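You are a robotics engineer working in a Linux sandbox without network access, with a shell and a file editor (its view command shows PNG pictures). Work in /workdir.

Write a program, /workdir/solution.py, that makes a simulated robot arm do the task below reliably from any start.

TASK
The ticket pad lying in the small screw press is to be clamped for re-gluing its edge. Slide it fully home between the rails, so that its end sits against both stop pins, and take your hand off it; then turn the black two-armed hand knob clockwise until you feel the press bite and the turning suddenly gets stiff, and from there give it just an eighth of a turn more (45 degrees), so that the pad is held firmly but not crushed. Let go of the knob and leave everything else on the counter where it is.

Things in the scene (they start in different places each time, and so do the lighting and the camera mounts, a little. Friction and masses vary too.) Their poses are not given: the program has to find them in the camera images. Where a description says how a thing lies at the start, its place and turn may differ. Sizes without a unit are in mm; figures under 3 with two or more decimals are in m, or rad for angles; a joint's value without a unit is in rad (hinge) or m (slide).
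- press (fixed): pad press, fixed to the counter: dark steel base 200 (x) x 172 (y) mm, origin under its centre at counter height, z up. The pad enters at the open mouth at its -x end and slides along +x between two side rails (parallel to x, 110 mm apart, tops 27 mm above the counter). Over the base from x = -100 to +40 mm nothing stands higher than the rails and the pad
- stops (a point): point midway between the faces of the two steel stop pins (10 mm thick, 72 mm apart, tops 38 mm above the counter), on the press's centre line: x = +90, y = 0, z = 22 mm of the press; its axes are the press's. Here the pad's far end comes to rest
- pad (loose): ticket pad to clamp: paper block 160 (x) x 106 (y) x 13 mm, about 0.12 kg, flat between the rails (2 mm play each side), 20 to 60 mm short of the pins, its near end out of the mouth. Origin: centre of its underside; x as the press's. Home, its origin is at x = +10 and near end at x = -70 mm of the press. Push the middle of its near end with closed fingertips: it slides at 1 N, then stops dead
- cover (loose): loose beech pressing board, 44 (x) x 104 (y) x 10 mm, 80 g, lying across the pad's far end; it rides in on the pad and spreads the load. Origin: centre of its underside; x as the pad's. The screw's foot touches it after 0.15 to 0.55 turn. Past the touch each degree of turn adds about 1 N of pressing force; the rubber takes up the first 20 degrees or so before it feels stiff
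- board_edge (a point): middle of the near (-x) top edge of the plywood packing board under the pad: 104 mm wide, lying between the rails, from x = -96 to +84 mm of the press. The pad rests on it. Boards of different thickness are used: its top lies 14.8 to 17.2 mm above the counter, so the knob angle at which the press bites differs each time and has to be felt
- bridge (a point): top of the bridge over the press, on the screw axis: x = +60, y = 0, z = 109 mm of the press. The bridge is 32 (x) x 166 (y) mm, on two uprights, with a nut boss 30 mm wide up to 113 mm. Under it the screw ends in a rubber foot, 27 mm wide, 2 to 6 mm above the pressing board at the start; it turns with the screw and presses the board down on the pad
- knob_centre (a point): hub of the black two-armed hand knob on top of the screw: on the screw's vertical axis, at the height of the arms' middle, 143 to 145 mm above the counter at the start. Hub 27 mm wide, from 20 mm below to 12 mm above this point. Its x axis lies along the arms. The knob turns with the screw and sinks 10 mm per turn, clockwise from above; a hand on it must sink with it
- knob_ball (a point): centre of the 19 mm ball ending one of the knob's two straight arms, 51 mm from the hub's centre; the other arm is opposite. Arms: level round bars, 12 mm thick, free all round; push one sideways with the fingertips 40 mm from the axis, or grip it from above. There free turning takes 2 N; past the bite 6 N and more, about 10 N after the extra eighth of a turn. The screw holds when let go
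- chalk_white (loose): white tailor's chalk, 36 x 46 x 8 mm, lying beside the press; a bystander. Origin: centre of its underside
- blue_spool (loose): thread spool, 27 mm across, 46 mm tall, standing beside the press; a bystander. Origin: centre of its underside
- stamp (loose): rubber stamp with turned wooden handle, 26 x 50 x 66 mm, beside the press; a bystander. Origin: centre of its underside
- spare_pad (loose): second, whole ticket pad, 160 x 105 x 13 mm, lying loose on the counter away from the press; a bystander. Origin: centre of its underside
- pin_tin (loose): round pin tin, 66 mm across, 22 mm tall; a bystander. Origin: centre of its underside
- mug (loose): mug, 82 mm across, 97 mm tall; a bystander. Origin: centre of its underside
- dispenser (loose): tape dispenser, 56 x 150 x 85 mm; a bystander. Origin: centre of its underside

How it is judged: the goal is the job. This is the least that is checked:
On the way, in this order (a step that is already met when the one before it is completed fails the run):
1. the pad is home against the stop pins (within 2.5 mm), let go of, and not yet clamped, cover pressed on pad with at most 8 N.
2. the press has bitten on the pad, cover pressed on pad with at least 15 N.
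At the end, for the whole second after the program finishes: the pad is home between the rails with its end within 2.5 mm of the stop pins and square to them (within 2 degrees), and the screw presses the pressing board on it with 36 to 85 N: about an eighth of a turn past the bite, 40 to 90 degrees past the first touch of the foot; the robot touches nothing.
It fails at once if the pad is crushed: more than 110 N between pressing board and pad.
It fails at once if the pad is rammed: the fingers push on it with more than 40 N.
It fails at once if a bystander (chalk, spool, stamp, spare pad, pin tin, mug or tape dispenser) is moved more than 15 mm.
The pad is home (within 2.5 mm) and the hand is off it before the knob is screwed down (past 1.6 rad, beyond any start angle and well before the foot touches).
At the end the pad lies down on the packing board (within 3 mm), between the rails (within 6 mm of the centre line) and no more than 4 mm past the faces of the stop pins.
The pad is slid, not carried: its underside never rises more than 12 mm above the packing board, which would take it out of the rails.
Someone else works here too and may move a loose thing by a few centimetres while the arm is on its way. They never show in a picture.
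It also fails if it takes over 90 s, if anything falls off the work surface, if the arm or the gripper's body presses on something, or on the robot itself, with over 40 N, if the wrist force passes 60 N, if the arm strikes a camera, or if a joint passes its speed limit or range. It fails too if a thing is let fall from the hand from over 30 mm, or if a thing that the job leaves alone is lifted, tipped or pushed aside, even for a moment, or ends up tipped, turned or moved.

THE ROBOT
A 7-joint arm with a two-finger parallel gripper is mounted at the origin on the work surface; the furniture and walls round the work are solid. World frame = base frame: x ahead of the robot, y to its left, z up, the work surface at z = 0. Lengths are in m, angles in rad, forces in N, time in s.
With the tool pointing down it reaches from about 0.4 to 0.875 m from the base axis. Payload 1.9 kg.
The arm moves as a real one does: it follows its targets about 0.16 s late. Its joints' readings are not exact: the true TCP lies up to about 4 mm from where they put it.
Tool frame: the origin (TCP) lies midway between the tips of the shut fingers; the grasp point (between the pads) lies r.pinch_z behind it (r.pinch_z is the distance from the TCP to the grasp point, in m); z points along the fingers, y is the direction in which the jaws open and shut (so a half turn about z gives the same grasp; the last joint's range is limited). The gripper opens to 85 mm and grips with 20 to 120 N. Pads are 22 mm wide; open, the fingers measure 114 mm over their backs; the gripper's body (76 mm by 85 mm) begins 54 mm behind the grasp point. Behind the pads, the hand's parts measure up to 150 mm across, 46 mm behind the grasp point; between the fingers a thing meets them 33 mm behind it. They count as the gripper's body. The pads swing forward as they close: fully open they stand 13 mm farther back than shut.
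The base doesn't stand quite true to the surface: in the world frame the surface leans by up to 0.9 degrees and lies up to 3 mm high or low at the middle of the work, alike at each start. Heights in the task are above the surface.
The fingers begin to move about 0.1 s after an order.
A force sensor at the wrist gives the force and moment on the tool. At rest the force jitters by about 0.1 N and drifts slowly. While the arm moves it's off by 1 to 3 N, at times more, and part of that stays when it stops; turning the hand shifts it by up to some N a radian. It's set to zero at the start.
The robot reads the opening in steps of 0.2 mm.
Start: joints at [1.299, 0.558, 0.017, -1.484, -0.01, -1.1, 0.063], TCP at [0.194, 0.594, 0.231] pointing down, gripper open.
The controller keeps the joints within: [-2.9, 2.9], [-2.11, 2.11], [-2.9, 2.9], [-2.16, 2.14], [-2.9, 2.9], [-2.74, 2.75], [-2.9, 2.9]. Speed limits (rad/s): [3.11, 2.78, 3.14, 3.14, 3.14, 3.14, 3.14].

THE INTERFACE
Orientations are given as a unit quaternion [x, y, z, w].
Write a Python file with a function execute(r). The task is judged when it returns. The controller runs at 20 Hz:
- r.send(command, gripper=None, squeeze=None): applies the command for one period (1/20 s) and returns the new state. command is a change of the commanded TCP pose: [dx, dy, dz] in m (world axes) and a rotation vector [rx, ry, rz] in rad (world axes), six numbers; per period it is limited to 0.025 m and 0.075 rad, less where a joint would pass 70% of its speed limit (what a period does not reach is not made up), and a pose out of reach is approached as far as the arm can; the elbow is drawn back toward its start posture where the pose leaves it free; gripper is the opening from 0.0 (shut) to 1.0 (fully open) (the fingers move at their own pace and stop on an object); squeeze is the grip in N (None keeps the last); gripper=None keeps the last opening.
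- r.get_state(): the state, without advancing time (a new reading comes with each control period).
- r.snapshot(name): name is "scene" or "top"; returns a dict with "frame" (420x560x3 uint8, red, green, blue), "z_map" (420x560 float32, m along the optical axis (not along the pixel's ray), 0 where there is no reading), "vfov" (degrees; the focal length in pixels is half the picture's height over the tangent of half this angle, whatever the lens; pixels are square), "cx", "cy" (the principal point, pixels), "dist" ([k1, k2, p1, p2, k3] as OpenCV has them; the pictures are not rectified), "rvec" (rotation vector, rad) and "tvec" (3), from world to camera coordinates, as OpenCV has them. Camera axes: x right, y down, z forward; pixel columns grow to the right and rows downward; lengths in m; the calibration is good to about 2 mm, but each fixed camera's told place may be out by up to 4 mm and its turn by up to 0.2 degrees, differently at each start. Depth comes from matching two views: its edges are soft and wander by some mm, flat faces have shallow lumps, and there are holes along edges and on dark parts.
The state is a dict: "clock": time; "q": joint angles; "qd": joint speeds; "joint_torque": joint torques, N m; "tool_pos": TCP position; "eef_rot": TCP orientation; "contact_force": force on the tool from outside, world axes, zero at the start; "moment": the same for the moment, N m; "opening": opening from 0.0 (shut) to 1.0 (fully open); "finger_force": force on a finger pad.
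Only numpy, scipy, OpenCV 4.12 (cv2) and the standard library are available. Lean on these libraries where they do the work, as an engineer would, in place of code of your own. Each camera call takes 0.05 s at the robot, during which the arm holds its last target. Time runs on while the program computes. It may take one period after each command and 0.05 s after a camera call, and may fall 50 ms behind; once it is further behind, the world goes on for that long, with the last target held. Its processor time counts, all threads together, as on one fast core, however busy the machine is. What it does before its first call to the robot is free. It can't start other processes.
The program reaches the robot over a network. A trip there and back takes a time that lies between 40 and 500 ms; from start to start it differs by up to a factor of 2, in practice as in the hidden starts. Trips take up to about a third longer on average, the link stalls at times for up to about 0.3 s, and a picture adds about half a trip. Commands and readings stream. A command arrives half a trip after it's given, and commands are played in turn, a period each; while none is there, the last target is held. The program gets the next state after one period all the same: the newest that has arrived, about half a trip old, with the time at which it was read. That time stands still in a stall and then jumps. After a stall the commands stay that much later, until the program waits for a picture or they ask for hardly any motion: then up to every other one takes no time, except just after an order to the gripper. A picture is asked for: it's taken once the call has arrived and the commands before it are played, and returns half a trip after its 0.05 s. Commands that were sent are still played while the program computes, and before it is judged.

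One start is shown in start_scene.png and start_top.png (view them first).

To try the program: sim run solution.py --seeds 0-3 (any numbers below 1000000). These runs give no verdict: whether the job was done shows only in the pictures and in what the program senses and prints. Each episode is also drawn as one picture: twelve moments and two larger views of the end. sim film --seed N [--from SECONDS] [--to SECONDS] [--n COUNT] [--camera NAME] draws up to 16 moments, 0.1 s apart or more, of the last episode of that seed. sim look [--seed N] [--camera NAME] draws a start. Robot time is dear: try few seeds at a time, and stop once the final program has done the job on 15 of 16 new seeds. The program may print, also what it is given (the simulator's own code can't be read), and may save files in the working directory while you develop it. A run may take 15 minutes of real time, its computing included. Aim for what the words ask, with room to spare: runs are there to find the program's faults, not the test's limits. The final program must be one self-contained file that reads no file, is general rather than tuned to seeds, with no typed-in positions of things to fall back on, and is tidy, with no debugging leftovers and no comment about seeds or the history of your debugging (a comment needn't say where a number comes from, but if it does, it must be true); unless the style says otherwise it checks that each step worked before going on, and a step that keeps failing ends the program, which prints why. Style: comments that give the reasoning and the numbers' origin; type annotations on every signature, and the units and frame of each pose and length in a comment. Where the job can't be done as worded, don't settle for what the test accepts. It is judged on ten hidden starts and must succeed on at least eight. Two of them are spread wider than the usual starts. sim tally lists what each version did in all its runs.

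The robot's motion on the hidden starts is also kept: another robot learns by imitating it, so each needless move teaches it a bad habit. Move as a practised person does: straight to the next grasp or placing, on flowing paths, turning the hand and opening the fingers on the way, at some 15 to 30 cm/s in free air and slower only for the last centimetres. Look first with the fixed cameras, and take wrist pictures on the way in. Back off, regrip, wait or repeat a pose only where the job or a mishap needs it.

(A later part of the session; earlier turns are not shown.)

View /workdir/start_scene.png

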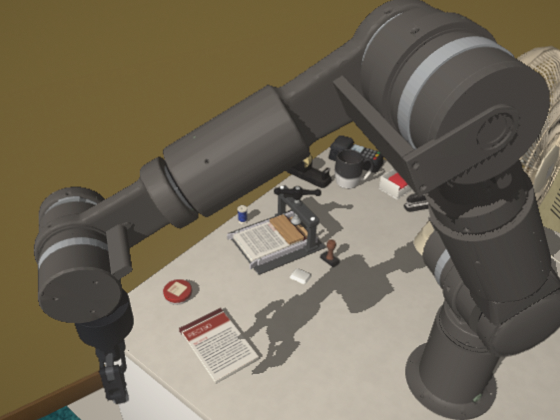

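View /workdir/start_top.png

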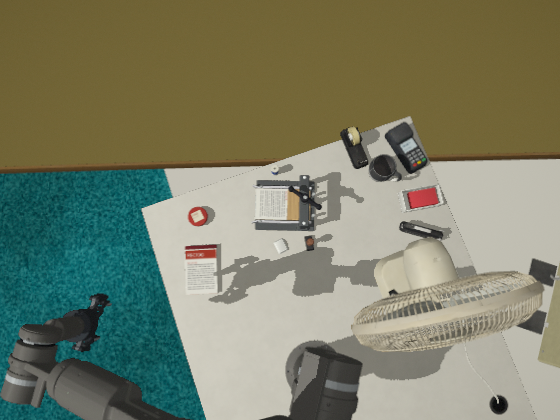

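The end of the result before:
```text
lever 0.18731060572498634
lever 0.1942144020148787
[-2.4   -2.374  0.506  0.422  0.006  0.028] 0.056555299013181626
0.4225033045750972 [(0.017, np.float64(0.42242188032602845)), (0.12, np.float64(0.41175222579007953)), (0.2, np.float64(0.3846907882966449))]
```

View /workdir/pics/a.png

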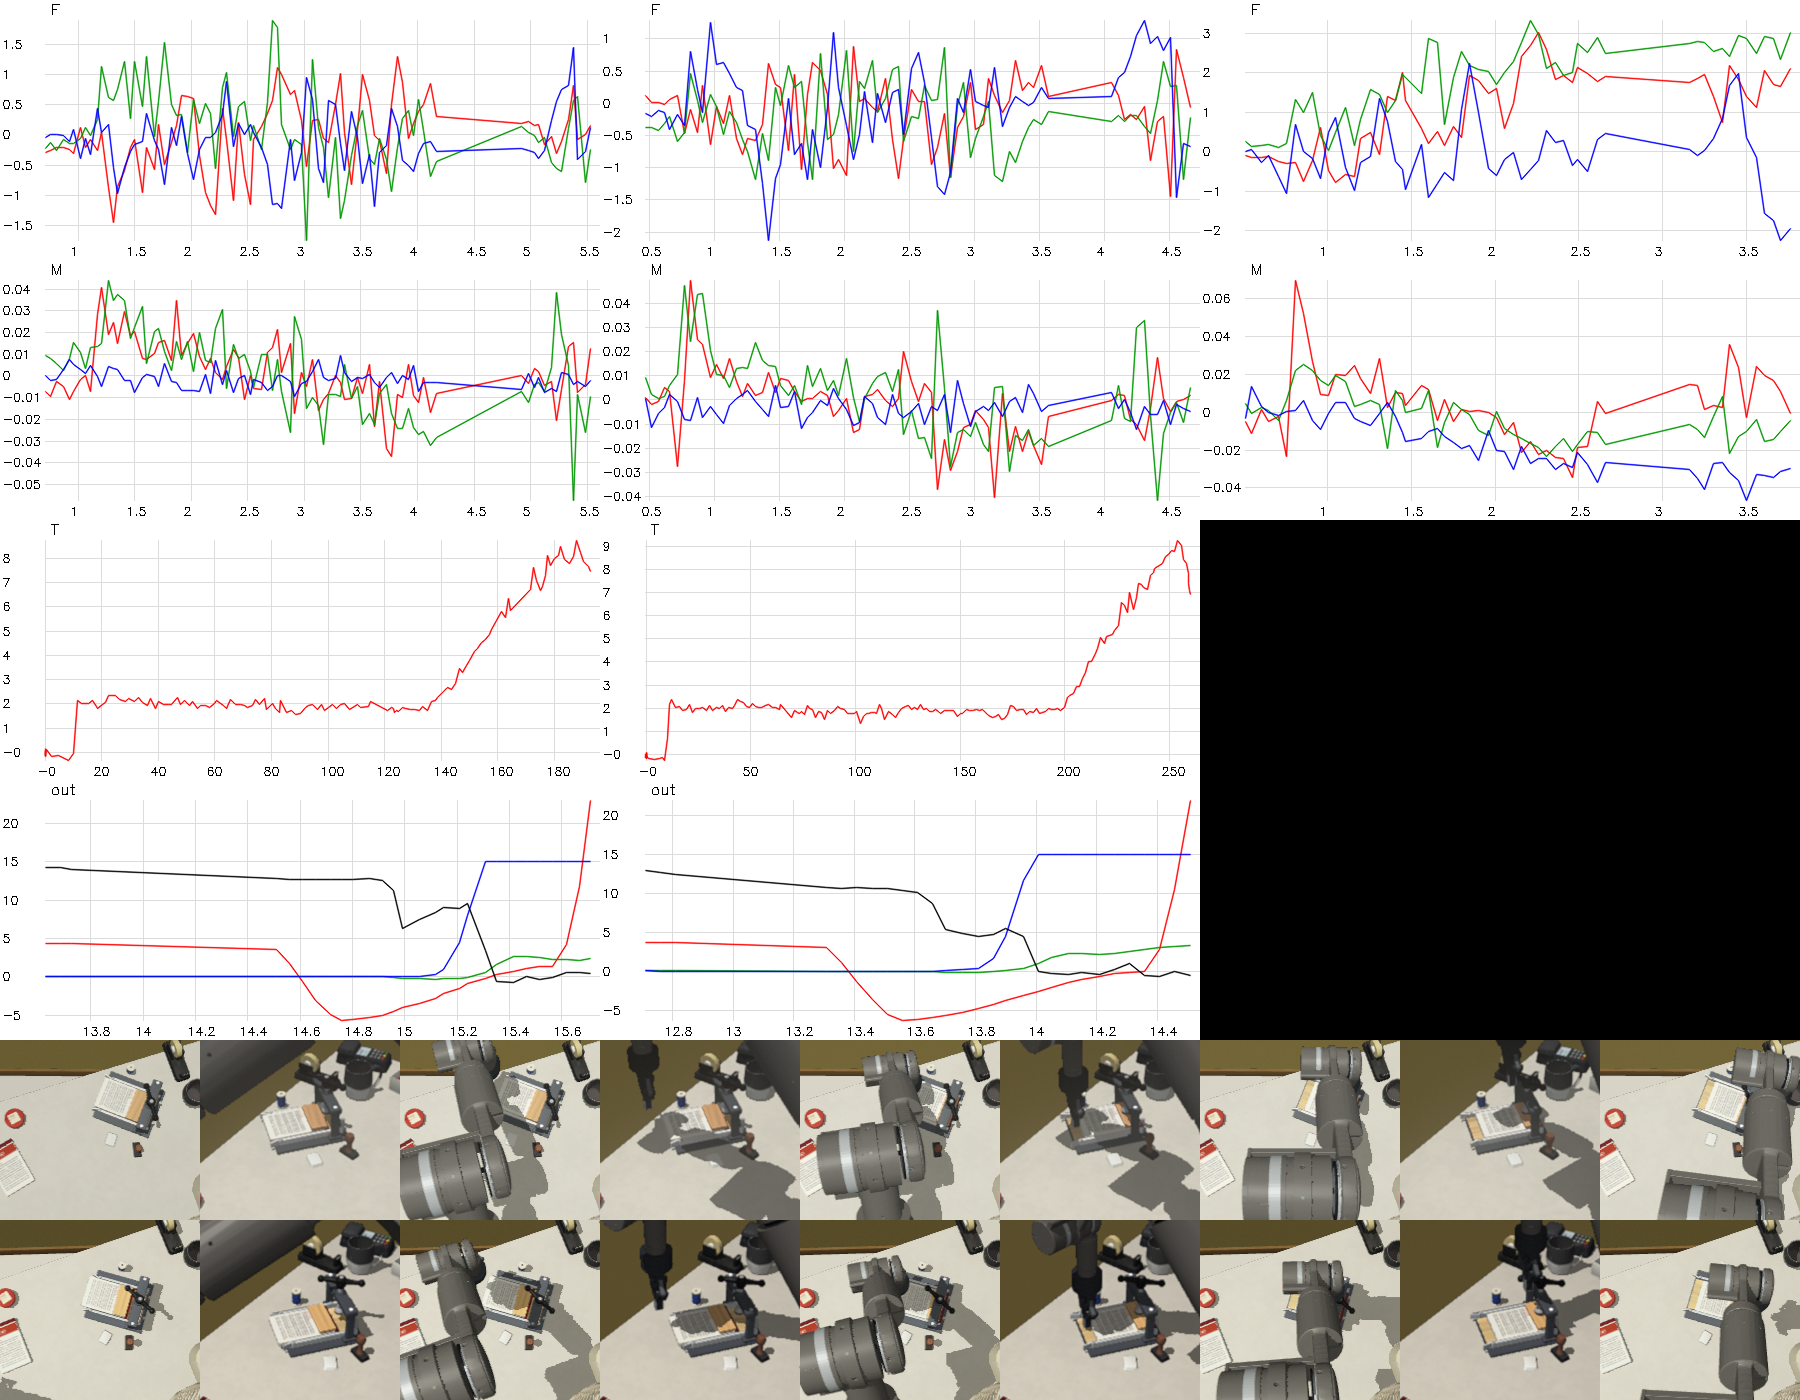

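```bash
cd /workdir; cat > a3.py <<'E'
import pickle,sys,itertools;from plot import *
from scipy.optimize import least_squares
from scipy.spatial.transform import Rotation as Ro
np.set_printoptions(suppress=True,precision=4,linewidth=160)
Q=[];P=[];Z=[]
for f in('e565_0','e490_0','e433_0'):
    d=pickle.load(open(f'data/{f}.pkl','rb'));L=d['log'];g=lambda k:np.array([l[k] for l in L]);t=g('clock');tag=g('tag');F=g('contact_force');M=g('moment');p=g('tool_pos')
    Q+=list(g('q'));P+=list(p);Z+=list(Ro.from_quat(g('eef_rot')).apply([0,0,1]))
    if f!='e433_0':
        m=tag=='turn';R=Ro.from_quat(g('eef_rot')[m]);Mt=R.inv().apply(M[m]);Ft=np.c_[Mt[:,1],-Mt[:,0]]/.18;rt=R.inv().apply(np.c_[p[m,:2]-d['pose'][:2],0*t[m]])
        for i in range(14,m.sum()-6,6):
            s=slice(i,i+6);f=Ft[s].mean(0);print('pos ang %.0f F ang %.0f |F| %.1f arm mm %.1f'%(np.degrees(np.arctan2(rt[i+3,1],rt[i+3,0])),np.degrees(np.arctan2(f[1],f[0])),np.linalg.norm(f),Mt[s,2].mean()/np.linalg.norm(f)*1e3))
        print()
Q,P,Z=map(np.array,(Q,P,Z))
A=np.c_[-2*P[:,2],np.ones(len(P)),np.cos(Q[:,3]),np.sin(Q[:,3])];b=(P**2).sum(1);x=np.linalg.lstsq(A,b,rcond=None)[0];print(x,abs(A@x-b).max())
for q in(-2.16,-2.12):print([(z,np.sqrt(x@[-2*z,1,np.cos(q),np.sin(q)]-z*z)) for z in(.017,.125,.19)])
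for s2,s4 in itertools.product((1,-1),(1,-1)):
  def res2(x):
    R=Ro.from_euler('ZYZ',Q[:,:3]*[1,s2,1]);R2=R*Ro.from_euler('y',s4*Q[:,3])
    return (np.array([0,0,x[0]])+R.apply([x[3],0,x[1]])+R2.apply([x[4],0,x[2]])-P).ravel()
  o=least_squares(res2,[.1,.4,.4,0,0]);print(s2,s4,o.x,abs(o.fun).max())
E
python3 a3.py
```

```text
pos ang 24 F ang -76 |F| 2.1 arm mm 5.2
pos ang 31 F ang -87 |F| 3.4 arm mm 10.6
pos ang 42 F ang -89 |F| 3.9 arm mm 9.1
pos ang 51 F ang -73 |F| 2.8 arm mm 5.4
pos ang 60 F ang -54 |F| 2.5 arm mm 5.4
pos ang 69 F ang -52 |F| 3.5 arm mm 13.0
pos ang 78 F ang -30 |F| 2.9 arm mm 12.3
pos ang 87 F ang -22 |F| 2.8 arm mm 10.1
pos ang 94 F ang 7 |F| 2.2 arm mm 11.6
pos ang 104 F ang 34 |F| 2.6 arm mm 9.3
pos ang 112 F ang 10 |F| 3.1 arm mm 14.2
pos ang 124 F ang 16 |F| 2.8 arm mm 11.5
pos ang 132 F ang 21 |F| 2.7 arm mm 10.8
pos ang 137 F ang 28 |F| 2.7 arm mm 11.1
pos ang 146 F ang 36 |F| 2.7 arm mm 8.7
pos ang 154 F ang 42 |F| 4.5 arm mm 10.7
pos ang 162 F ang 48 |F| 7.2 arm mm 13.4
pos ang 170 F ang 53 |F| 8.9 arm mm 12.3
pos ang 173 F ang 59 |F| 8.8 arm mm 11.3

pos ang -5 F ang -104 |F| 2.5 arm mm 10.8
pos ang 5 F ang -97 |F| 2.6 arm mm 10.0
pos ang 15 F ang -89 |F| 2.4 arm mm 7.1
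pos ang 24 F ang -96 |F| 3.1 arm mm 7.3
pos ang 32 F ang -109 |F| 6.3 arm mm 11.5
pos ang 42 F ang -93 |F| 3.7 arm mm 7.5
pos ang 51 F ang -66 |F| 2.1 arm mm 0.4
pos ang 58 F ang -58 |F| 2.2 arm mm 1.5
pos ang 67 F ang -71 |F| 4.4 arm mm 11.4
pos ang 76 F ang -51 |F| 3.4 arm mm 10.2
pos ang 85 F ang -24 |F| 2.6 arm mm 12.9
pos ang 93 F ang -12 |F| 2.3 arm mm 9.8
pos ang 102 F ang 54 |F| 2.6 arm mm 2.5
pos ang 111 F ang 33 |F| 2.6 arm mm 7.7
pos ang 120 F ang 13 |F| 2.9 arm mm 11.6
pos ang 130 F ang 23 |F| 2.7 arm mm 11.2
pos ang 139 F ang 30 |F| 2.6 arm mm 8.2
pos ang 148 F ang 38 |F| 2.5 arm mm 10.3
pos ang 157 F ang 49 |F| 2.9 arm mm 11.9
pos ang 166 F ang 59 |F| 3.0 arm mm 14.2
pos ang 175 F ang 69 |F| 2.8 arm mm 12.3
pos ang -176 F ang 78 |F| 3.4 arm mm 10.0
pos ang -167 F ang 86 |F| 5.0 arm mm 7.7
pos ang -159 F ang 95 |F| 6.2 arm mm 5.9
pos ang -150 F ang 100 |F| 8.0 arm mm 5.7
pos ang -142 F ang 107 |F| 9.8 arm mm 7.7

[0.0241 0.49   0.4395 0.0715] 0.012266901649933215
[(0.017, np.float64(0.4304084383454434)), (0.125, np.float64(0.4058347656134308)), (0.19, np.float64(0.375618239887346))]
[(0.017, np.float64(0.4455528737922122)), (0.125, np.float64(0.4218622956914305)), (0.19, np.float64(0.3928803910627297))]
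1 1 [0.0216 0.2719 0.3622 0.794  0.2029] 0.03504031965108331
1 -1 [0.0199 0.5066 0.4196 0.0029 0.0269] 0.03460190408284192
-1 1 [ 0.157  -0.5057 -0.3708  0.0455  0.0499] 0.2694506332317874
-1 -1 [ 0.1647 -0.2663 -0.3003  0.717   0.19  ] 0.24851628432606968
```

```bash
cd /workdir; cat > a4.py <<'E'
import pickle,sys,itertools;from plot import *
from scipy.optimize import least_squares
from scipy.spatial.transform import Rotation as Ro
np.set_printoptions(suppress=True,precision=4,linewidth=160)
Q=[];P=[];E=[]
for f in('e565_0','e490_0','e433_0'):
    d=pickle.load(open(f'data/{f}.pkl','rb'));L=d['log'];g=lambda k:np.array([l[k] for l in L])
    Q+=list(g('q'));P+=list(g('tool_pos'));E+=list(g('eef_rot'))
Q,P,E=map(np.array,(Q,P,E));E=Ro.from_quat(E)
print(np.c_[Q,P][::60])
for sg in itertools.product((1,-1),repeat=6):
    R=Ro.identity(len(Q));Rs=[]
    for i,(a,s) in enumerate(zip('zyzyzyz',(1,)+sg)):R=R*Ro.from_euler(a,s*Q[:,i]);Rs.append(R)
    D=R.inv()*E;e=(D*D[0].inv()).magnitude().max()
    if e<.02:
        A=np.concatenate([np.tile(np.eye(3)[:,2:],(len(Q),1,1))]+[r.as_matrix() for r in Rs[:6]],2).reshape(-1,19)
        x=np.linalg.lstsq(A,P.ravel(),rcond=1e-5)[0];print(sg,e,x[0],x[1:].reshape(-1,3),abs(A@x-P.ravel()).max())
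E
python3 a4.py
```

```text
[[ 1.2992  0.5575  0.0174 -1.4848 -0.0102 -1.0996  0.0626  0.1934  0.5941  0.2313]
 [ 0.3473  0.6999 -0.032  -1.595   0.0313 -0.845  -0.8898  0.5996  0.1687  0.1083]
 [ 0.2538  0.8831  0.0085 -1.5442 -0.008  -0.7133 -0.9374  0.6411  0.1353  0.0031]
 [ 0.2351  0.8479  0.0124 -1.5676 -0.0125 -0.7242 -0.9555  0.636   0.1229  0.0197]
 [ 0.1677  0.8152 -0.0005 -1.6511  0.0067 -0.6717 -1.0414  0.616   0.0711  0.0196]
 [ 0.0296  0.6171 -0.0246 -1.6912  0.0212 -0.8348 -1.2082  0.5851 -0.0256  0.1297]
 [-0.057   0.65   -0.0113 -1.6296  0.0112 -0.8612 -1.276   0.6045 -0.0723  0.1277]
 [-0.0993  0.595  -0.0326 -1.7506  0.0286 -0.7918 -1.3451  0.5581 -0.1016  0.1256]
 [ 1.2992  0.5575  0.0174 -1.4849 -0.0102 -1.0996  0.0626  0.1934  0.5941  0.2313]
 [ 0.3688  0.6562 -0.0438 -1.7331  0.042  -0.7519 -0.9305  0.555   0.1608  0.096 ]
 [ 0.3535  0.8109 -0.031  -1.7588  0.0441 -0.5715 -0.9435  0.5592  0.1581 -0.0009]
 [ 0.2927  0.7506 -0.0374 -1.8262  0.0474 -0.5647 -1.0138  0.5444  0.114   0.0196]
 [ 0.26    0.738  -0.0447 -1.8605  0.0672 -0.5405 -1.0713  0.5358  0.0917  0.0195]
 [ 0.1368  0.5013 -0.0948 -1.9374  0.0727 -0.7075 -1.2399  0.4903 -0.0005  0.128 ]
 [ 0.0407  0.5542 -0.0723 -1.8343  0.0585 -0.7559 -1.3015  0.53   -0.0387  0.1269]
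 [-0.0331  0.5144 -0.0848 -1.9225  0.0667 -0.7064 -1.3958  0.4921 -0.0804  0.1249]
 [ 0.0587  0.465  -0.1158 -2.0346  0.0856 -0.6444 -1.3524  0.4512 -0.0473  0.1225]
 [ 0.9927  0.453   0.0059 -1.939  -0.0057 -0.7436 -0.6619  0.2976  0.3975  0.1477]
 [ 0.7407  0.6931 -0.0522 -2.111   0.1051 -0.3395 -1.3105  0.3633  0.2639  0.0004]]
(1, 1, -1, 1, -1, 1) 1.0737375729422778e-15 0.15071000000000406 [[ 0.      0.045   0.1507]
 [-0.      0.045   0.2549]
 [ 0.     -0.0349  0.2549]
 [ 0.     -0.0349  0.1978]
 [-0.     -0.027   0.1978]
 [ 0.     -0.027   0.3224]] 7.66053886991358e-15
```

```bash
cd /workdir; cat > solution.py <<'E'
"""Slide the ticket pad home in the screw press, then clamp it by feel.

The press is found once with the two fixed cameras. The shut fingertips push the pad until it
stops dead, which also fixes the screw's place along the rails. The same fingertips then crank
one arm of the knob round. The hand keeps its orientation while it cranks: that needs no regrip
however long the turn is, and it does not shift the wrist sensor's zero.

Units are m, rad, N and s throughout. Frames:
  world  the robot's base frame.
  press  origin on the screw axis at counter height, x along the rails toward the stop pins, z up
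         (the task's press frame moved 60 mm along x).
  tool   origin at the TCP, z along the fingers, y the way the jaws open.
"""
from dataclasses import dataclass, replace
from typing import Any

import cv2
import numpy as np
from numpy.typing import ArrayLike
from scipy.interpolate import BSpline
from scipy.ndimage import map_coordinates, uniform_filter1d
from scipy.spatial.transform import Rotation

PERIOD = 0.05  # s, one control period
DEG = np.pi / 180

# ---- The press (m, press frame); from the task's description unless marked as measured.
PAD_HOME_X = -0.130  # the pad's near end when it is home
BOLT_Y, BOLT_Z = 0.0733, 0.112  # bright bolt heads on the bridge, measured in the top pictures
KNOB_Z = 0.144  # middle of the knob's arms at the start
CAP_Z = KNOB_Z + 0.012  # bright cap on top of the hub
BAR_RADIUS, BALL_RADIUS, BALL_DISTANCE = 0.006, 0.0095, 0.051
SINK = 0.010 / (2 * np.pi)  # m per rad of clockwise turn
MARKS = np.array([[0, BOLT_Y, BOLT_Z], [0, -BOLT_Y, BOLT_Z], [0, 0, CAP_Z]])

# ---- The robot
# How the base stands to the counter: z = a x + b y + c (m, world frame). It is alike at each
# start and was measured by touching the counter. The cameras put the counter up to 8 mm off,
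# and the fingertips have only 10 mm between the packing board and the top of the pad.
BASE_LEVELLING = np.array([0.0010, -0.0050, -0.0047])
TIP_HALF_X = 0.011  # m, tool frame: half the width of a finger pad
TIP_HALF_Y = 0.009  # m, tool frame: half the thickness of the shut tips, from contact moments
SENSOR_TO_TCP = 0.192  # m along the tool axis: moment over force, measured pushing at the tips
# Link lengths fitted to joint and TCP readings (m). ELBOW_SPAN is the distance from shoulder to
# wrist with the elbow bent to 2.11 rad, 0.05 rad short of its limit.
SHOULDER_Z, WRIST_TO_TCP, ELBOW_SPAN = 0.301, 0.322, 0.459

# ---- Motion
TRAVEL_SPEED = 0.28  # m/s in free air
ACCELERATION = 0.6  # m/s^2, along the path and across it
PUSH_SPEED = 0.06  # m/s while the pad slides
PUSH_Z = 0.022  # m, press frame: between the thickest board (17.2 mm) and the lowest pad top (27.8)
STOP_FORCE = 4.0  # N; the pad slides at 1 N
STOP_WINDOW = 0.013  # m; half the 26 mm from the board's edge to the pad's end at home
CRANK_RADIUS = 0.041  # m from the screw axis to the middle of the fingertips
CRANK_DEPTH = 0.012  # m the tips reach below the arms' middle; stays 11 mm above the bridge's bolts
CRANK_SPEED = 80 * DEG  # rad/s
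TOUCH_TO_BITE, EXTRA_TURN = 20 * DEG, 45 * DEG


class Failed(Exception):
    """A step did not work; the message says why."""


# ================================ Seeing ================================

@dataclass(frozen=True)
class Press:
    """Pose of the press frame in the world."""

    xy: np.ndarray  # m, world frame: the screw axis
    yaw: float  # rad, world frame: direction of the press's x axis
    counter: np.ndarray  # the counter's plane z = a x + b y + c (m, world frame)

    def to_world(self, points: ArrayLike) -> np.ndarray:
        """Points (..., 3) from the press frame to the world frame, m."""
        points = np.asarray(points, float)
        xy = self.xy + turned(points[..., :2], self.yaw)
        z = points[..., 2] + xy @ self.counter[:2] + self.counter[2]
        return np.concatenate([xy, z[..., None]], axis=-1)

    def from_world(self, points: np.ndarray) -> np.ndarray:
        """Points (..., 3) from the world frame to the press frame, m."""
        xy = turned(points[..., :2] - self.xy, -self.yaw)
        z = points[..., 2] - points[..., :2] @ self.counter[:2] - self.counter[2]
        return np.concatenate([xy, z[..., None]], axis=-1)


def turned(xy: np.ndarray, angle: ArrayLike) -> np.ndarray:
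    """Level vectors (..., 2) turned anticlockwise by angle (rad), in their own frame and unit."""
    c, s = np.cos(angle), np.sin(angle)
    return np.stack([c * xy[..., 0] - s * xy[..., 1], s * xy[..., 0] + c * xy[..., 1]], axis=-1)


def grid(*axes: ArrayLike) -> np.ndarray:
    """All combinations of the values on the axes, one to a row."""
    return np.stack(np.meshgrid(*axes, indexing="ij"), axis=-1).reshape(-1, len(axes))


class View:
    """One snapshot: its grey picture, its points (m, world frame) and the counter as it sees it."""

    def __init__(self, shot: dict[str, Any]) -> None:
        self.shot = shot
        self.grey = cv2.cvtColor(shot["frame"], cv2.COLOR_RGB2GRAY).astype(np.float32)
        focal = self.grey.shape[0] / 2 / np.tan(shot["vfov"] * DEG / 2)
        self.matrix = np.array([[focal, 0, shot["cx"]], [0, focal, shot["cy"]], [0, 0, 1]])
        rows, cols = np.nonzero(shot["z_map"])
        pixels = np.column_stack([cols, rows]).astype(float)[:, None]
        rays = cv2.undistortPoints(pixels, self.matrix, shot["dist"])[:, 0]
        seen = np.column_stack([rays, np.ones(len(rays))]) * shot["z_map"][rows, cols, None]
        points = (seen - shot["tvec"]) @ cv2.Rodrigues(shot["rvec"])[0]
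        # Keep what is on or low over the counter, ahead of the base and within reach.
        self.points = points[(points[:, 0] > 0.15) & (np.hypot(*points[:, :2].T) < 0.95)
                             & (points[:, 2] > -0.03) & (points[:, 2] < 0.2)]
        self.counter = self.fit_counter()

    def fit_counter(self) -> np.ndarray:
        """Plane z = a x + b y + c (m, world frame) through the counter, shedding what lies on it."""
        low = self.points[self.points[:, 2] < 0.025][::4]
        if len(low) < 500:
            raise Failed("a camera does not see the counter")
        terms = np.column_stack([low[:, :2], np.ones(len(low))])
        plane = np.array([0, 0, np.median(low[:, 2])])
        for band in (0.012, 0.008, 0.006, 0.005, 0.005):  # m; ends at the depth's own scatter
            near = np.abs(terms @ plane - low[:, 2]) < band
            plane = np.linalg.lstsq(terms[near], low[near, 2], rcond=None)[0]
        return plane

    def sample(self, image: np.ndarray, points: np.ndarray) -> np.ndarray:
        """The image's values where the points (..., 3) (m, world frame) appear."""
        pixels = cv2.projectPoints(points.reshape(-1, 3), self.shot["rvec"], self.shot["tvec"],
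                                   self.matrix, self.shot["dist"])[0][:, 0]
        return map_coordinates(image, pixels.T[::-1], order=1).reshape(points.shape[:-1])

    def bright_spots(self) -> np.ndarray:
        """Grey levels by which spots of up to 6 pixels (bolt heads, cap) outshine their surround."""
        disc = cv2.getStructuringElement(cv2.MORPH_ELLIPSE, (7, 7))
        return cv2.GaussianBlur(cv2.morphologyEx(self.grey, cv2.MORPH_TOPHAT, disc), (0, 0), 1.0)


def find_press_roughly(view: View) -> Press:
    """Match the press's relief to the heights seen from above; good to about 10 mm and 5 degrees."""
    cell, extent = 0.005, 1.2  # m: the height map's cell, and its half width about the base
    xyh = Press(np.zeros(2), 0.0, view.counter).from_world(view.points)
    heights = np.full((round(2 * extent / cell),) * 2, -1.0)
    np.maximum.at(heights, tuple(np.rint((xyh[:, :2] + extent) / cell).astype(int).T), xyh[:, 2])
    hubs = np.argwhere((heights > KNOB_Z - 0.012) & (heights < CAP_Z + 0.015)) * cell - extent
    if len(hubs) == 0:
        raise Failed("nothing as tall as the press's knob is in view")
    # Places (m, press frame) with the heights they must have: bridge, pad, air beside the bridge.
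    parts = [(grid([-0.008, 0, 0.008], np.linspace(-0.07, 0.07, 11)), 0.090, 0.165),
             (grid(np.linspace(-0.135, -0.07, 5), np.linspace(-0.04, 0.04, 5)), 0.018, 0.050),
             (grid([-0.03, 0.03], [-0.075, -0.065, 0.065, 0.075]), -2.0, 0.060)]
    yaws = np.arange(-180, 180, 5) * DEG
    score = np.zeros((len(hubs), len(yaws)))
    for places, low, high in parts:
        cells = np.rint((hubs[:, None, None] + turned(places, yaws[:, None]) + extent) / cell)
        found = heights[cells[..., 0].astype(int), cells[..., 1].astype(int)]
        score += ((found > low) & (found < high)).mean(axis=-1) / len(parts)
    hub, yaw = np.unravel_index(score.argmax(), score.shape)
    if score[hub, yaw] < 0.8:  # the press scores over 0.95; lacking one part, a thing gets 0.67
        raise Failed("nothing in view has the shape of the press")
    return Press(hubs[hub], yaws[yaw], view.counter)


def fit_marks(view: View, guess: Press, marks: np.ndarray, yaw_range: float) -> tuple[Press, float]:
    """Shift and turn (by up to yaw_range, rad) the guess until its marks (m, press frame) lie on
    bright spots. Returns that pose and the marks' mean contrast in grey levels."""
    spots = view.bright_spots()
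    press, contrast = replace(guess, counter=view.counter), 0.0
    for scale in (1.0, 0.15):  # a wide search, then a fine one about the best
        steps = np.linspace(-scale, scale, 15)
        moves = grid(0.016 * steps, 0.016 * steps, np.unique(yaw_range * steps))  # m, m, rad
        xy = turned(marks[:, :2], moves[:, 2:]) + moves[:, None, :2]
        places = np.dstack([xy, np.broadcast_to(marks[:, 2], xy.shape[:2])])
        score = view.sample(spots, press.to_world(places)).mean(axis=1)
        best, contrast = moves[score.argmax()], float(score.max())
        press = replace(press, xy=press.xy + turned(best[:2], press.yaw), yaw=press.yaw + best[2])
    return press, contrast


def find_knob_angle(view: View, press: Press) -> float:
    """Direction (rad, press frame) of the knob's arm on the pad's side: the darkest diameter."""
    angles = np.arange(90, 270) * DEG
    along = np.linspace(0.020, BALL_DISTANCE + 0.004, 12)
    diameter = grid(np.concatenate([-along, along]), [0.0])
    xy = turned(diameter, angles[:, None])
    places = np.dstack([xy, np.full(xy.shape[:2], KNOB_Z)])
    shade = view.sample(view.grey, press.to_world(places)).mean(axis=1)
    shade = uniform_filter1d(shade, 9, mode="wrap")
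    if shade.min() > 0.6 * np.median(shade):
        raise Failed("the knob's arms cannot be made out")
    return float(angles[shade.argmin()])


def find_run_in(view: View, press: Press) -> float:
    """Where on the centre line (x in m, press frame) the fingertips come down behind the pad."""
    x, y, z = press.from_world(view.points).T
    xs = np.arange(PAD_HOME_X, -0.33, -0.002)

    def profile(offset: float, half_width: float) -> np.ndarray:
        """Mean height (m) at each of xs in a strip about y = offset (m, press frame)."""
        strip = np.abs(y - offset) < half_width
        inside = np.abs(x[strip] - xs[:, None]) < 0.004
        return inside @ z[strip] / np.maximum(inside.sum(axis=1), 1)

    tall = 0.018  # m: above the packing board and the spare pad, below the pad and the pin tin
    beyond = profile(0.0, 0.035) < tall
    if beyond[0] or not beyond.any():
        raise Failed("the pad's near end cannot be made out")
    pad_end = xs[beyond.argmax()]
    # Someone may shift the pad after this look, so leave 50 mm behind it. A bystander there may
    # be shifted as well: keep 45 mm from it, as far as 15 mm left behind the pad allows.
    gap = 0.050
    for offset in np.linspace(-0.04, 0.04, 5):
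        blocked = (profile(offset, 0.010) > tall) & (xs < pad_end - 0.030)
        if blocked.any():
            gap = min(gap, pad_end - xs[blocked.argmax()] - 2 * TIP_HALF_X - 0.045)
    return float(pad_end - max(gap, 0.015) - TIP_HALF_X)


def survey(top_shot: dict[str, Any], scene_shot: dict[str, Any]) -> tuple[Press, float, float]:
    """The press's pose, the knob's angle (rad) and the run-in's x (m), both in the press frame."""
    top, scene = View(top_shot), View(scene_shot)
    press, contrast = fit_marks(top, find_press_roughly(top), MARKS, 9 * DEG)
    if contrast < 25:
        raise Failed("the bolts on the press's bridge cannot be made out")
    knob_angle, run_in = find_knob_angle(top, press), find_run_in(top, press)
    # Each camera's told pose is some mm out, so average the two. From the side only the nearer
    # bolt shows well; if it is hidden too, the top camera has to do alone.
    depth = press.to_world(MARKS[:2]) @ cv2.Rodrigues(scene_shot["rvec"])[0][2]
    from_side, contrast = fit_marks(scene, press, MARKS[[depth.argmin()]], 0.0)
    agrees = contrast > 25 and np.linalg.norm(from_side.xy - press.xy) < 0.015
    xy = (press.xy + from_side.xy) / 2 if agrees else press.xy
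    return Press(xy, press.yaw, BASE_LEVELLING), knob_angle, run_in


# ================================ Moving ================================

class Hand:
    """Streams TCP poses (m, world frame) to the robot and keeps its newest state."""

    def __init__(self, robot: Any) -> None:
        self.robot = robot
        self.state = robot.get_state()
        self.target = np.array(self.state["tool_pos"])
        self.attitude = Rotation.from_quat(self.state["eef_rot"])

    def step(self, target: np.ndarray, attitude: Rotation | None = None) -> None:
        """Command this pose (m, world frame) for one period, with the fingers shut."""
        attitude = self.attitude if attitude is None else attitude
        change = np.concatenate([target - self.target, (attitude * self.attitude.inv()).as_rotvec()])
        self.state = self.robot.send(change, gripper=0.0)
        self.target, self.attitude = target, attitude

    def glide(self, via: ArrayLike, end_speed: float = 0.0, attitude: Rotation | None = None) -> None:
        """From rest, follow the spline with these control points (m, world frame) and leave its
        end at end_speed (m/s). The hand takes the attitude (world frame) in the first 80%."""
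        control = np.vstack([self.target, via])
        degree = min(3, len(control) - 1)
        knots = np.pad(np.linspace(0, 1, len(control) - degree + 1), degree, mode="edge")
        spline, u = BSpline(knots, control, degree), np.linspace(0, 1, 200)
        path, tangent = spline(u), spline(u, 1)
        lengths = np.linalg.norm(np.diff(path, axis=0), axis=1)
        s = np.concatenate([[0], np.cumsum(lengths)])
        bend = np.linalg.norm(np.cross(tangent, spline(u, 2)), axis=1) / np.linalg.norm(tangent, axis=1) ** 3
        # Squared speed: capped in bends, then by what can be reached from, or shed before, each cap.
        cap = np.minimum(TRAVEL_SPEED ** 2, ACCELERATION / np.maximum(bend, 1e-6))
        cap[0], cap[-1] = 0.0, end_speed ** 2
        speed = np.sqrt((cap + 2 * ACCELERATION * np.abs(s[:, None] - s)).min(axis=1))
        times = np.concatenate([[0], np.cumsum(2 * lengths / (speed[1:] + speed[:-1]))])
        start = self.attitude
        turn = np.zeros(3) if attitude is None else (attitude * start.inv()).as_rotvec()
        # The turn's peak rate is 1.5 times its mean; keep that under 1.3 rad/s (the limit is 1.5).
        duration = max(times[-1], 1.5 * np.linalg.norm(turn) / 1.3 / 0.8)
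        for share in np.linspace(0, 1, int(np.ceil(duration / PERIOD)) + 1)[1:]:
            eased = min(share / 0.8, 1.0)
            self.step(spline(np.interp(share * times[-1], times, u)),
                      Rotation.from_rotvec(turn * eased ** 2 * (3 - 2 * eased)) * start)

    def side_force(self, height: float) -> np.ndarray:
        """Force (N, world frame) across the fingers, for a contact this far (m) behind the TCP.

        It is taken from the moment, which over this lever is several times steadier than the
        sensor's force reading and does not share its offset."""
        return np.cross(self.state["moment"], self.attitude.apply([0, 0, 1])) / (SENSOR_TO_TCP - height)


def attitude_for(hand: Hand, press: Press, places: np.ndarray) -> Rotation:
    """Attitude (world frame) for working at these places (m, world frame): fingers down, jaws
    across the rails. Close to the base the wrist leans outward so the elbow stays in range."""
    x_axis = hand.attitude.apply([1, 0, 0])
    yaw = press.yaw + np.pi * np.round((np.arctan2(x_axis[1], x_axis[0]) - press.yaw) / np.pi)
    radius = np.hypot(places[:, 0], places[:, 1])
    lack = np.sqrt(ELBOW_SPAN ** 2 - (places[:, 2] + WRIST_TO_TCP - SHOULDER_Z) ** 2) - radius
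    worst = lack.argmax()
    lean = np.arcsin(max(lack[worst], 0.0) / WRIST_TO_TCP)
    axis = np.cross([0, 0, 1], places[worst]) / radius[worst]
    return Rotation.from_rotvec(lean * axis) * Rotation.from_euler("xz", [np.pi, yaw])


# ================================ The pad ================================

def push_until_stopped(hand: Hand, press: Press, height: float) -> float | None:
    """Push along the centre line at this height (m, press frame). Returns how far (m) past their
    expected place the fingertips were stopped, or None if nothing stopped them."""
    home = PAD_HOME_X - TIP_HALF_X
    forward = np.append(turned(np.array([1.0, 0.0]), press.yaw), 0.0)
    x, pressed = press.from_world(hand.target)[0], 0
    deadline = hand.state["clock"] + 12.0
    while hand.state["clock"] < deadline:
        felt_x = press.from_world(hand.state["tool_pos"])[0]
        # Two readings running, so that the first tap on the pad does not count.
        pressed = pressed + 1 if -hand.side_force(0.003) @ forward > STOP_FORCE else 0
        if pressed == 2:
            return float(felt_x - home)
        if felt_x > home + STOP_WINDOW:
            return None
        # The arm gives about 3.5 N per mm. Leading the newest reading by no more than 6 mm near
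        # the pins keeps the push near 20 N, however late that reading is.
        lead = 0.006 + 0.5 * max(home - 0.007 - felt_x, 0.0)
        speed = np.clip(1.8 * (home - x), 0.013, PUSH_SPEED)
        x = max(x, min(x + speed * PERIOD, felt_x + lead))
        hand.step(press.to_world([x, 0, height]))
    raise Failed("the arm does not follow the push on the pad")


def slide_pad_home(hand: Hand, press: Press, run_in: float) -> Press:
    """Push the pad home from x = run_in (m, press frame). Returns the press's pose as felt."""
    height = PUSH_Z
    line = press.to_world(grid([run_in - 0.015, PAD_HOME_X], [0.0], [height]))
    # Come in high, over the bystanders, and round off into the push.
    way_in = [[run_in - 0.025, 0, 0.15], [run_in - 0.012, 0, 0.05], [run_in - 0.010, 0, height],
              [run_in + 0.006, 0, height]]
    hand.glide(press.to_world(way_in), PUSH_SPEED, attitude_for(hand, press, line))
    if hand.state["opening"] > 0.05:
        raise Failed("the fingers did not shut")
    for tries_left in (2, 1, 0):
        past = push_until_stopped(hand, press, height)
        if past is not None and past > -STOP_WINDOW:
            print(f"pad home, {past * 1000:+.1f} mm from where the cameras put the stop")
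            return replace(press, xy=press.to_world([past, 0, 0])[:2])
        x = press.from_world(hand.target)[0]
        if past is None:
            why, height = "the fingertips pass over the pad", height - 0.004
            way_back = [[x, 0, 0.06], [run_in, 0, 0.06], [run_in, 0, height]]
        else:
            why, height = f"the push is stopped {-past * 1000:.0f} mm short of home", height + 0.003
            way_back = [[x - 0.020, 0, height]]
        print(why)
        hand.glide(press.to_world(way_back if tries_left else way_back[:1]))
    raise Failed("the pad would not go home in three tries")


# ================================ The knob ================================

class Crank:
    """The fingertips' way round the screw. A 'turn' is an angle (rad) clockwise from the place
    the pushed arm had at the start."""

    def __init__(self, press: Press, knob_angle: float) -> None:
        self.press = press
        self.knob_angle = knob_angle  # rad, press frame: the pushed arm at the start
        # Outline of the shut fingertips (m, tool frame).
        outline = grid(np.linspace(-1, 1, 17), np.linspace(-1, 1, 17), [0.0])
        self.outline = outline[np.abs(outline).max(axis=1) == 1] * [TIP_HALF_X, TIP_HALF_Y, 0]

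    def place(self, turn: float, attitude: Rotation, radius: float = CRANK_RADIUS) -> np.ndarray:
        """TCP position (m, world frame) that puts the fingers at this turn and radius (m)."""
        xy = turned(np.array([radius, 0.0]), self.knob_angle - turn)
        return self.press.to_world([*xy, KNOB_Z - SINK * turn]) + attitude.apply([0, 0, CRANK_DEPTH])

    def turn_of(self, points: np.ndarray, near: float) -> np.ndarray:
        """Turns at which points (m, press frame) lie, within half a round of the turn 'near'."""
        turn = self.knob_angle - np.arctan2(points[..., 1], points[..., 0])
        return near + (turn - near + np.pi) % (2 * np.pi) - np.pi

    def feel(self, hand: Hand, near: float) -> tuple[float, float, float]:
        """From the newest reading: the fingers' turn, the turn of an arm that touches them, and
        the torque resisting it, as a force (N) at 40 mm from the axis."""
        middle = hand.state["tool_pos"] - hand.attitude.apply([0, 0, CRANK_DEPTH])
        # The arm rolls round the fingertips' corners, so its lead on them varies by some degrees.
        outline = self.press.from_world(middle + hand.attitude.apply(self.outline))
        radius = np.maximum(np.hypot(outline[:, 0], outline[:, 1]), 2 * BAR_RADIUS)
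        cosine = (radius ** 2 + BALL_DISTANCE ** 2 - BALL_RADIUS ** 2) / (2 * radius * BALL_DISTANCE)
        half_width = np.maximum(np.arcsin(BAR_RADIUS / radius), np.arccos(np.minimum(cosine, 1.0)))
        arm_turn = (self.turn_of(outline, near) + half_width).max()
        # Torque about the screw axis: rubbing along the arm and the contact's place drop out.
        lever = middle - self.press.to_world([0, 0, KNOB_Z])
        fingers = hand.attitude.apply([0, 0, 1])
        torque = np.cross(lever, hand.side_force(CRANK_DEPTH)) + fingers * (hand.state["moment"] @ fingers)
        return float(self.turn_of(self.press.from_world(middle), near)), float(arm_turn), torque[2] / 0.040


def find_touch(turns: np.ndarray, efforts: np.ndarray) -> float | None:
    """The turn (rad) at which the foot touched, or None while the press has not bitten.

    The effort (N) is level while the screw runs free and climbs evenly from the touch on, at
    about 0.14 N a degree. Fitting that knee does not depend on the friction or the sensor's zero."""
    knees = np.arange(turns[0] + 15 * DEG, turns[-1] - 10 * DEG, 0.5 * DEG)
    if len(knees) == 0:
        return None
    ramps = np.maximum(turns - knees[:, None], 0.0)
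    ramps -= ramps.mean(axis=1, keepdims=True)
    slopes = ramps @ efforts / (ramps ** 2).sum(axis=1)
    best = (slopes * np.abs(ramps @ efforts)).argmax()
    # A rise of 2 N is several times the scatter of free turning; drift is far less steep than this.
    bitten = slopes[best] * (turns[-1] - knees[best]) > 2.0 and slopes[best] > 0.05 / DEG
    return float(knees[best]) if bitten else None


def tighten(hand: Hand, crank: Crank, turn: float) -> None:
    """Crank on from this turn (rad) to an eighth of a turn past the bite."""
    turns: list[float] = []  # rad: the arm's turn at each reading since the fingers met it
    efforts: list[float] = []  # N at 40 mm, for each of those
    touch, clock = None, hand.state["clock"]
    deadline = clock + 25.0
    while clock < deadline:
        finger_turn, arm_turn, effort = crank.feel(hand, turn)
        pushing = np.linalg.norm(hand.side_force(CRANK_DEPTH))
        if pushing > 30.0:  # N; half of what the wrist may bear
            raise Failed("the knob is jammed")
        # Stop gathering before the hand slows down, which by itself eases the effort.
        gathering = touch is None or arm_turn < touch + 45 * DEG
        if hand.state["clock"] > clock and gathering and (turns or pushing > 1.2):
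            turns.append(arm_turn)
            efforts.append(effort)
            knee = find_touch(np.array(turns), np.array(efforts))
            touch = touch if knee is None else knee
        clock = hand.state["clock"]

        speed = CRANK_SPEED
        if touch is not None:
            to_go = touch + TOUCH_TO_BITE + EXTRA_TURN - arm_turn
            if to_go < 4 * DEG:  # the commands still under way cover the rest
                if effort - np.median(efforts[:8]) < 2.0:
                    raise Failed("the knob has gone slack again after the bite")
                print(f"foot touched after {touch / DEG:.0f} deg; tightened to {effort:.1f} N on the arm")
                return
            speed = np.clip(4.0 * (to_go - (turn - finger_turn)), 12 * DEG, CRANK_SPEED)
        elif not turns and arm_turn > 35 * DEG:
            raise Failed("the fingers did not meet the knob's arm")
        elif arm_turn > 260 * DEG:  # the touch is due by 198 degrees and felt some 20 later
            raise Failed("the press does not bite")
        # The bite is felt within 25 degrees of the touch; leading the newest reading by at most
        # 35 more, the hand cannot run past the goal while readings are late.
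        turn = max(turn, min(turn + speed * PERIOD, finger_turn + 35 * DEG))
        hand.step(crank.place(turn, hand.attitude))
    raise Failed("the arm does not follow the turn of the knob")


def let_go(hand: Hand, crank: Crank) -> None:
    """Back the fingers off the knob's arm and lift them out above the knob."""
    middle = crank.press.from_world(hand.target - hand.attitude.apply([0, 0, CRANK_DEPTH]))
    # The height the hand has sunk to tells which round it is on.
    turn = float(crank.turn_of(middle, (KNOB_Z - middle[2]) / SINK))
    behind = crank.place(turn - 32 * DEG, hand.attitude)
    hand.glide([crank.place(turn - 20 * DEG, hand.attitude), behind + [0, 0, 0.008], behind + [0, 0, 0.07]])
    for _ in range(40):
        clear = hand.state["tool_pos"][2] > behind[2] + 0.045  # m; the cap is 24 mm above the tips
        if clear and np.linalg.norm(hand.side_force(0.0)) < 1.2:
            return
        hand.step(hand.target)
    raise Failed("the hand did not come free of the knob")


def clamp(hand: Hand, press: Press, knob_angle: float) -> None:
    """Leave the pad, swing in behind the knob's arm at knob_angle (rad, press frame), screw down."""
    crank = Crank(press, knob_angle)
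    entry = -58 * DEG  # the fingers meet the arm at about -33 degrees
    circle = np.array([crank.place(turn, hand.attitude) for turn in np.arange(-60, 240, 10) * DEG])
    attitude = attitude_for(hand, press, circle)
    # Straight back first, since the joints' friction takes up the first 10 mm of a reversal; then
    # up outside the knob's sweep, and in level, so the tips never come down onto an arm.
    x, _, z = press.from_world(hand.target)
    way_out = press.to_world([[x - 0.022, 0, z], [x - 0.024, 0, z + 0.02], [x - 0.005, 0, KNOB_Z - 0.005]])
    way_in = [crank.place(entry - 14 * DEG, attitude, 0.075), crank.place(entry - 16 * DEG, attitude, 0.044),
              crank.place(entry, attitude)]
    hand.glide(np.vstack([way_out, way_in]), CRANK_SPEED * CRANK_RADIUS, attitude)
    try:
        tighten(hand, crank, entry)
    finally:
        let_go(hand, crank)


def execute(r: Any) -> None:
    """Do the job, or print why it had to be given up."""
    try:
        press, knob_angle, run_in = survey(r.snapshot("top"), r.snapshot("scene"))
        hand = Hand(r)
        press = slide_pad_home(hand, press, run_in)
        clamp(hand, press, knob_angle)
        print("pad clamped, hand clear")
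    except Failed as failure:
        print(f"gave up: {failure}")
E
cat > t1.py <<'E'
import pickle,glob,time,numpy as np,solution as S
np.set_printoptions(suppress=True,precision=1)
for f in sorted(glob.glob('data/c*.pkl')):
    d=pickle.load(open(f,'rb'));t=time.time();p,k,ri=S.survey(d['top0'],d['scene0']);t=time.time()-t
    top,sc=S.View(d['top0']),S.View(d['scene0']);a,c=S.fit_marks(top,S.find_press_roughly(top),S.MARKS,9*S.DEG);b,c2=S.fit_marks(sc,a,S.MARKS[[1]],0)
    print(f,'%.2f'%t,p.xy*1e3,'%.1f k %.0f padend %.0f'%(p.yaw/S.DEG,k/S.DEG,ri*1e3+61+60),a.xy*1e3,(b.xy-a.xy)*1e3,int(c),int(c2))
E
OMP_NUM_THREADS=1 python3 t1.py
```

```text
data/c0.pkl 0.22 [487.5 -38.7] -107.6 k 149 padend -114 [490.  -40.5] [-5.1  3.6] 90 121
data/c1.pkl 0.22 [437.1  62.2] -70.7 k 149 padend -93 [433.7  65.9] [ 6.7 -7.3] 80 95
data/c2.pkl 0.17 [440.9 -18.2] -86.5 k 160 padend -96 [441.7 -20.8] [-1.7  5. ] 91 113
data/c3.pkl 0.17 [559.8 -60.4] -110.9 k 122 padend -110 [566.  -61.2] [-12.4   1.6] 92 97
data/c4.pkl 0.16 [522.  -67.4] -99.7 k 113 padend -132 [519.  -66.8] [ 6.  -1.4] 87 98
data/c5.pkl 0.18 [553.4 -89.2] -108.0 k 140 padend -100 [551.2 -90. ] [4.3 1.7] 83 77
```

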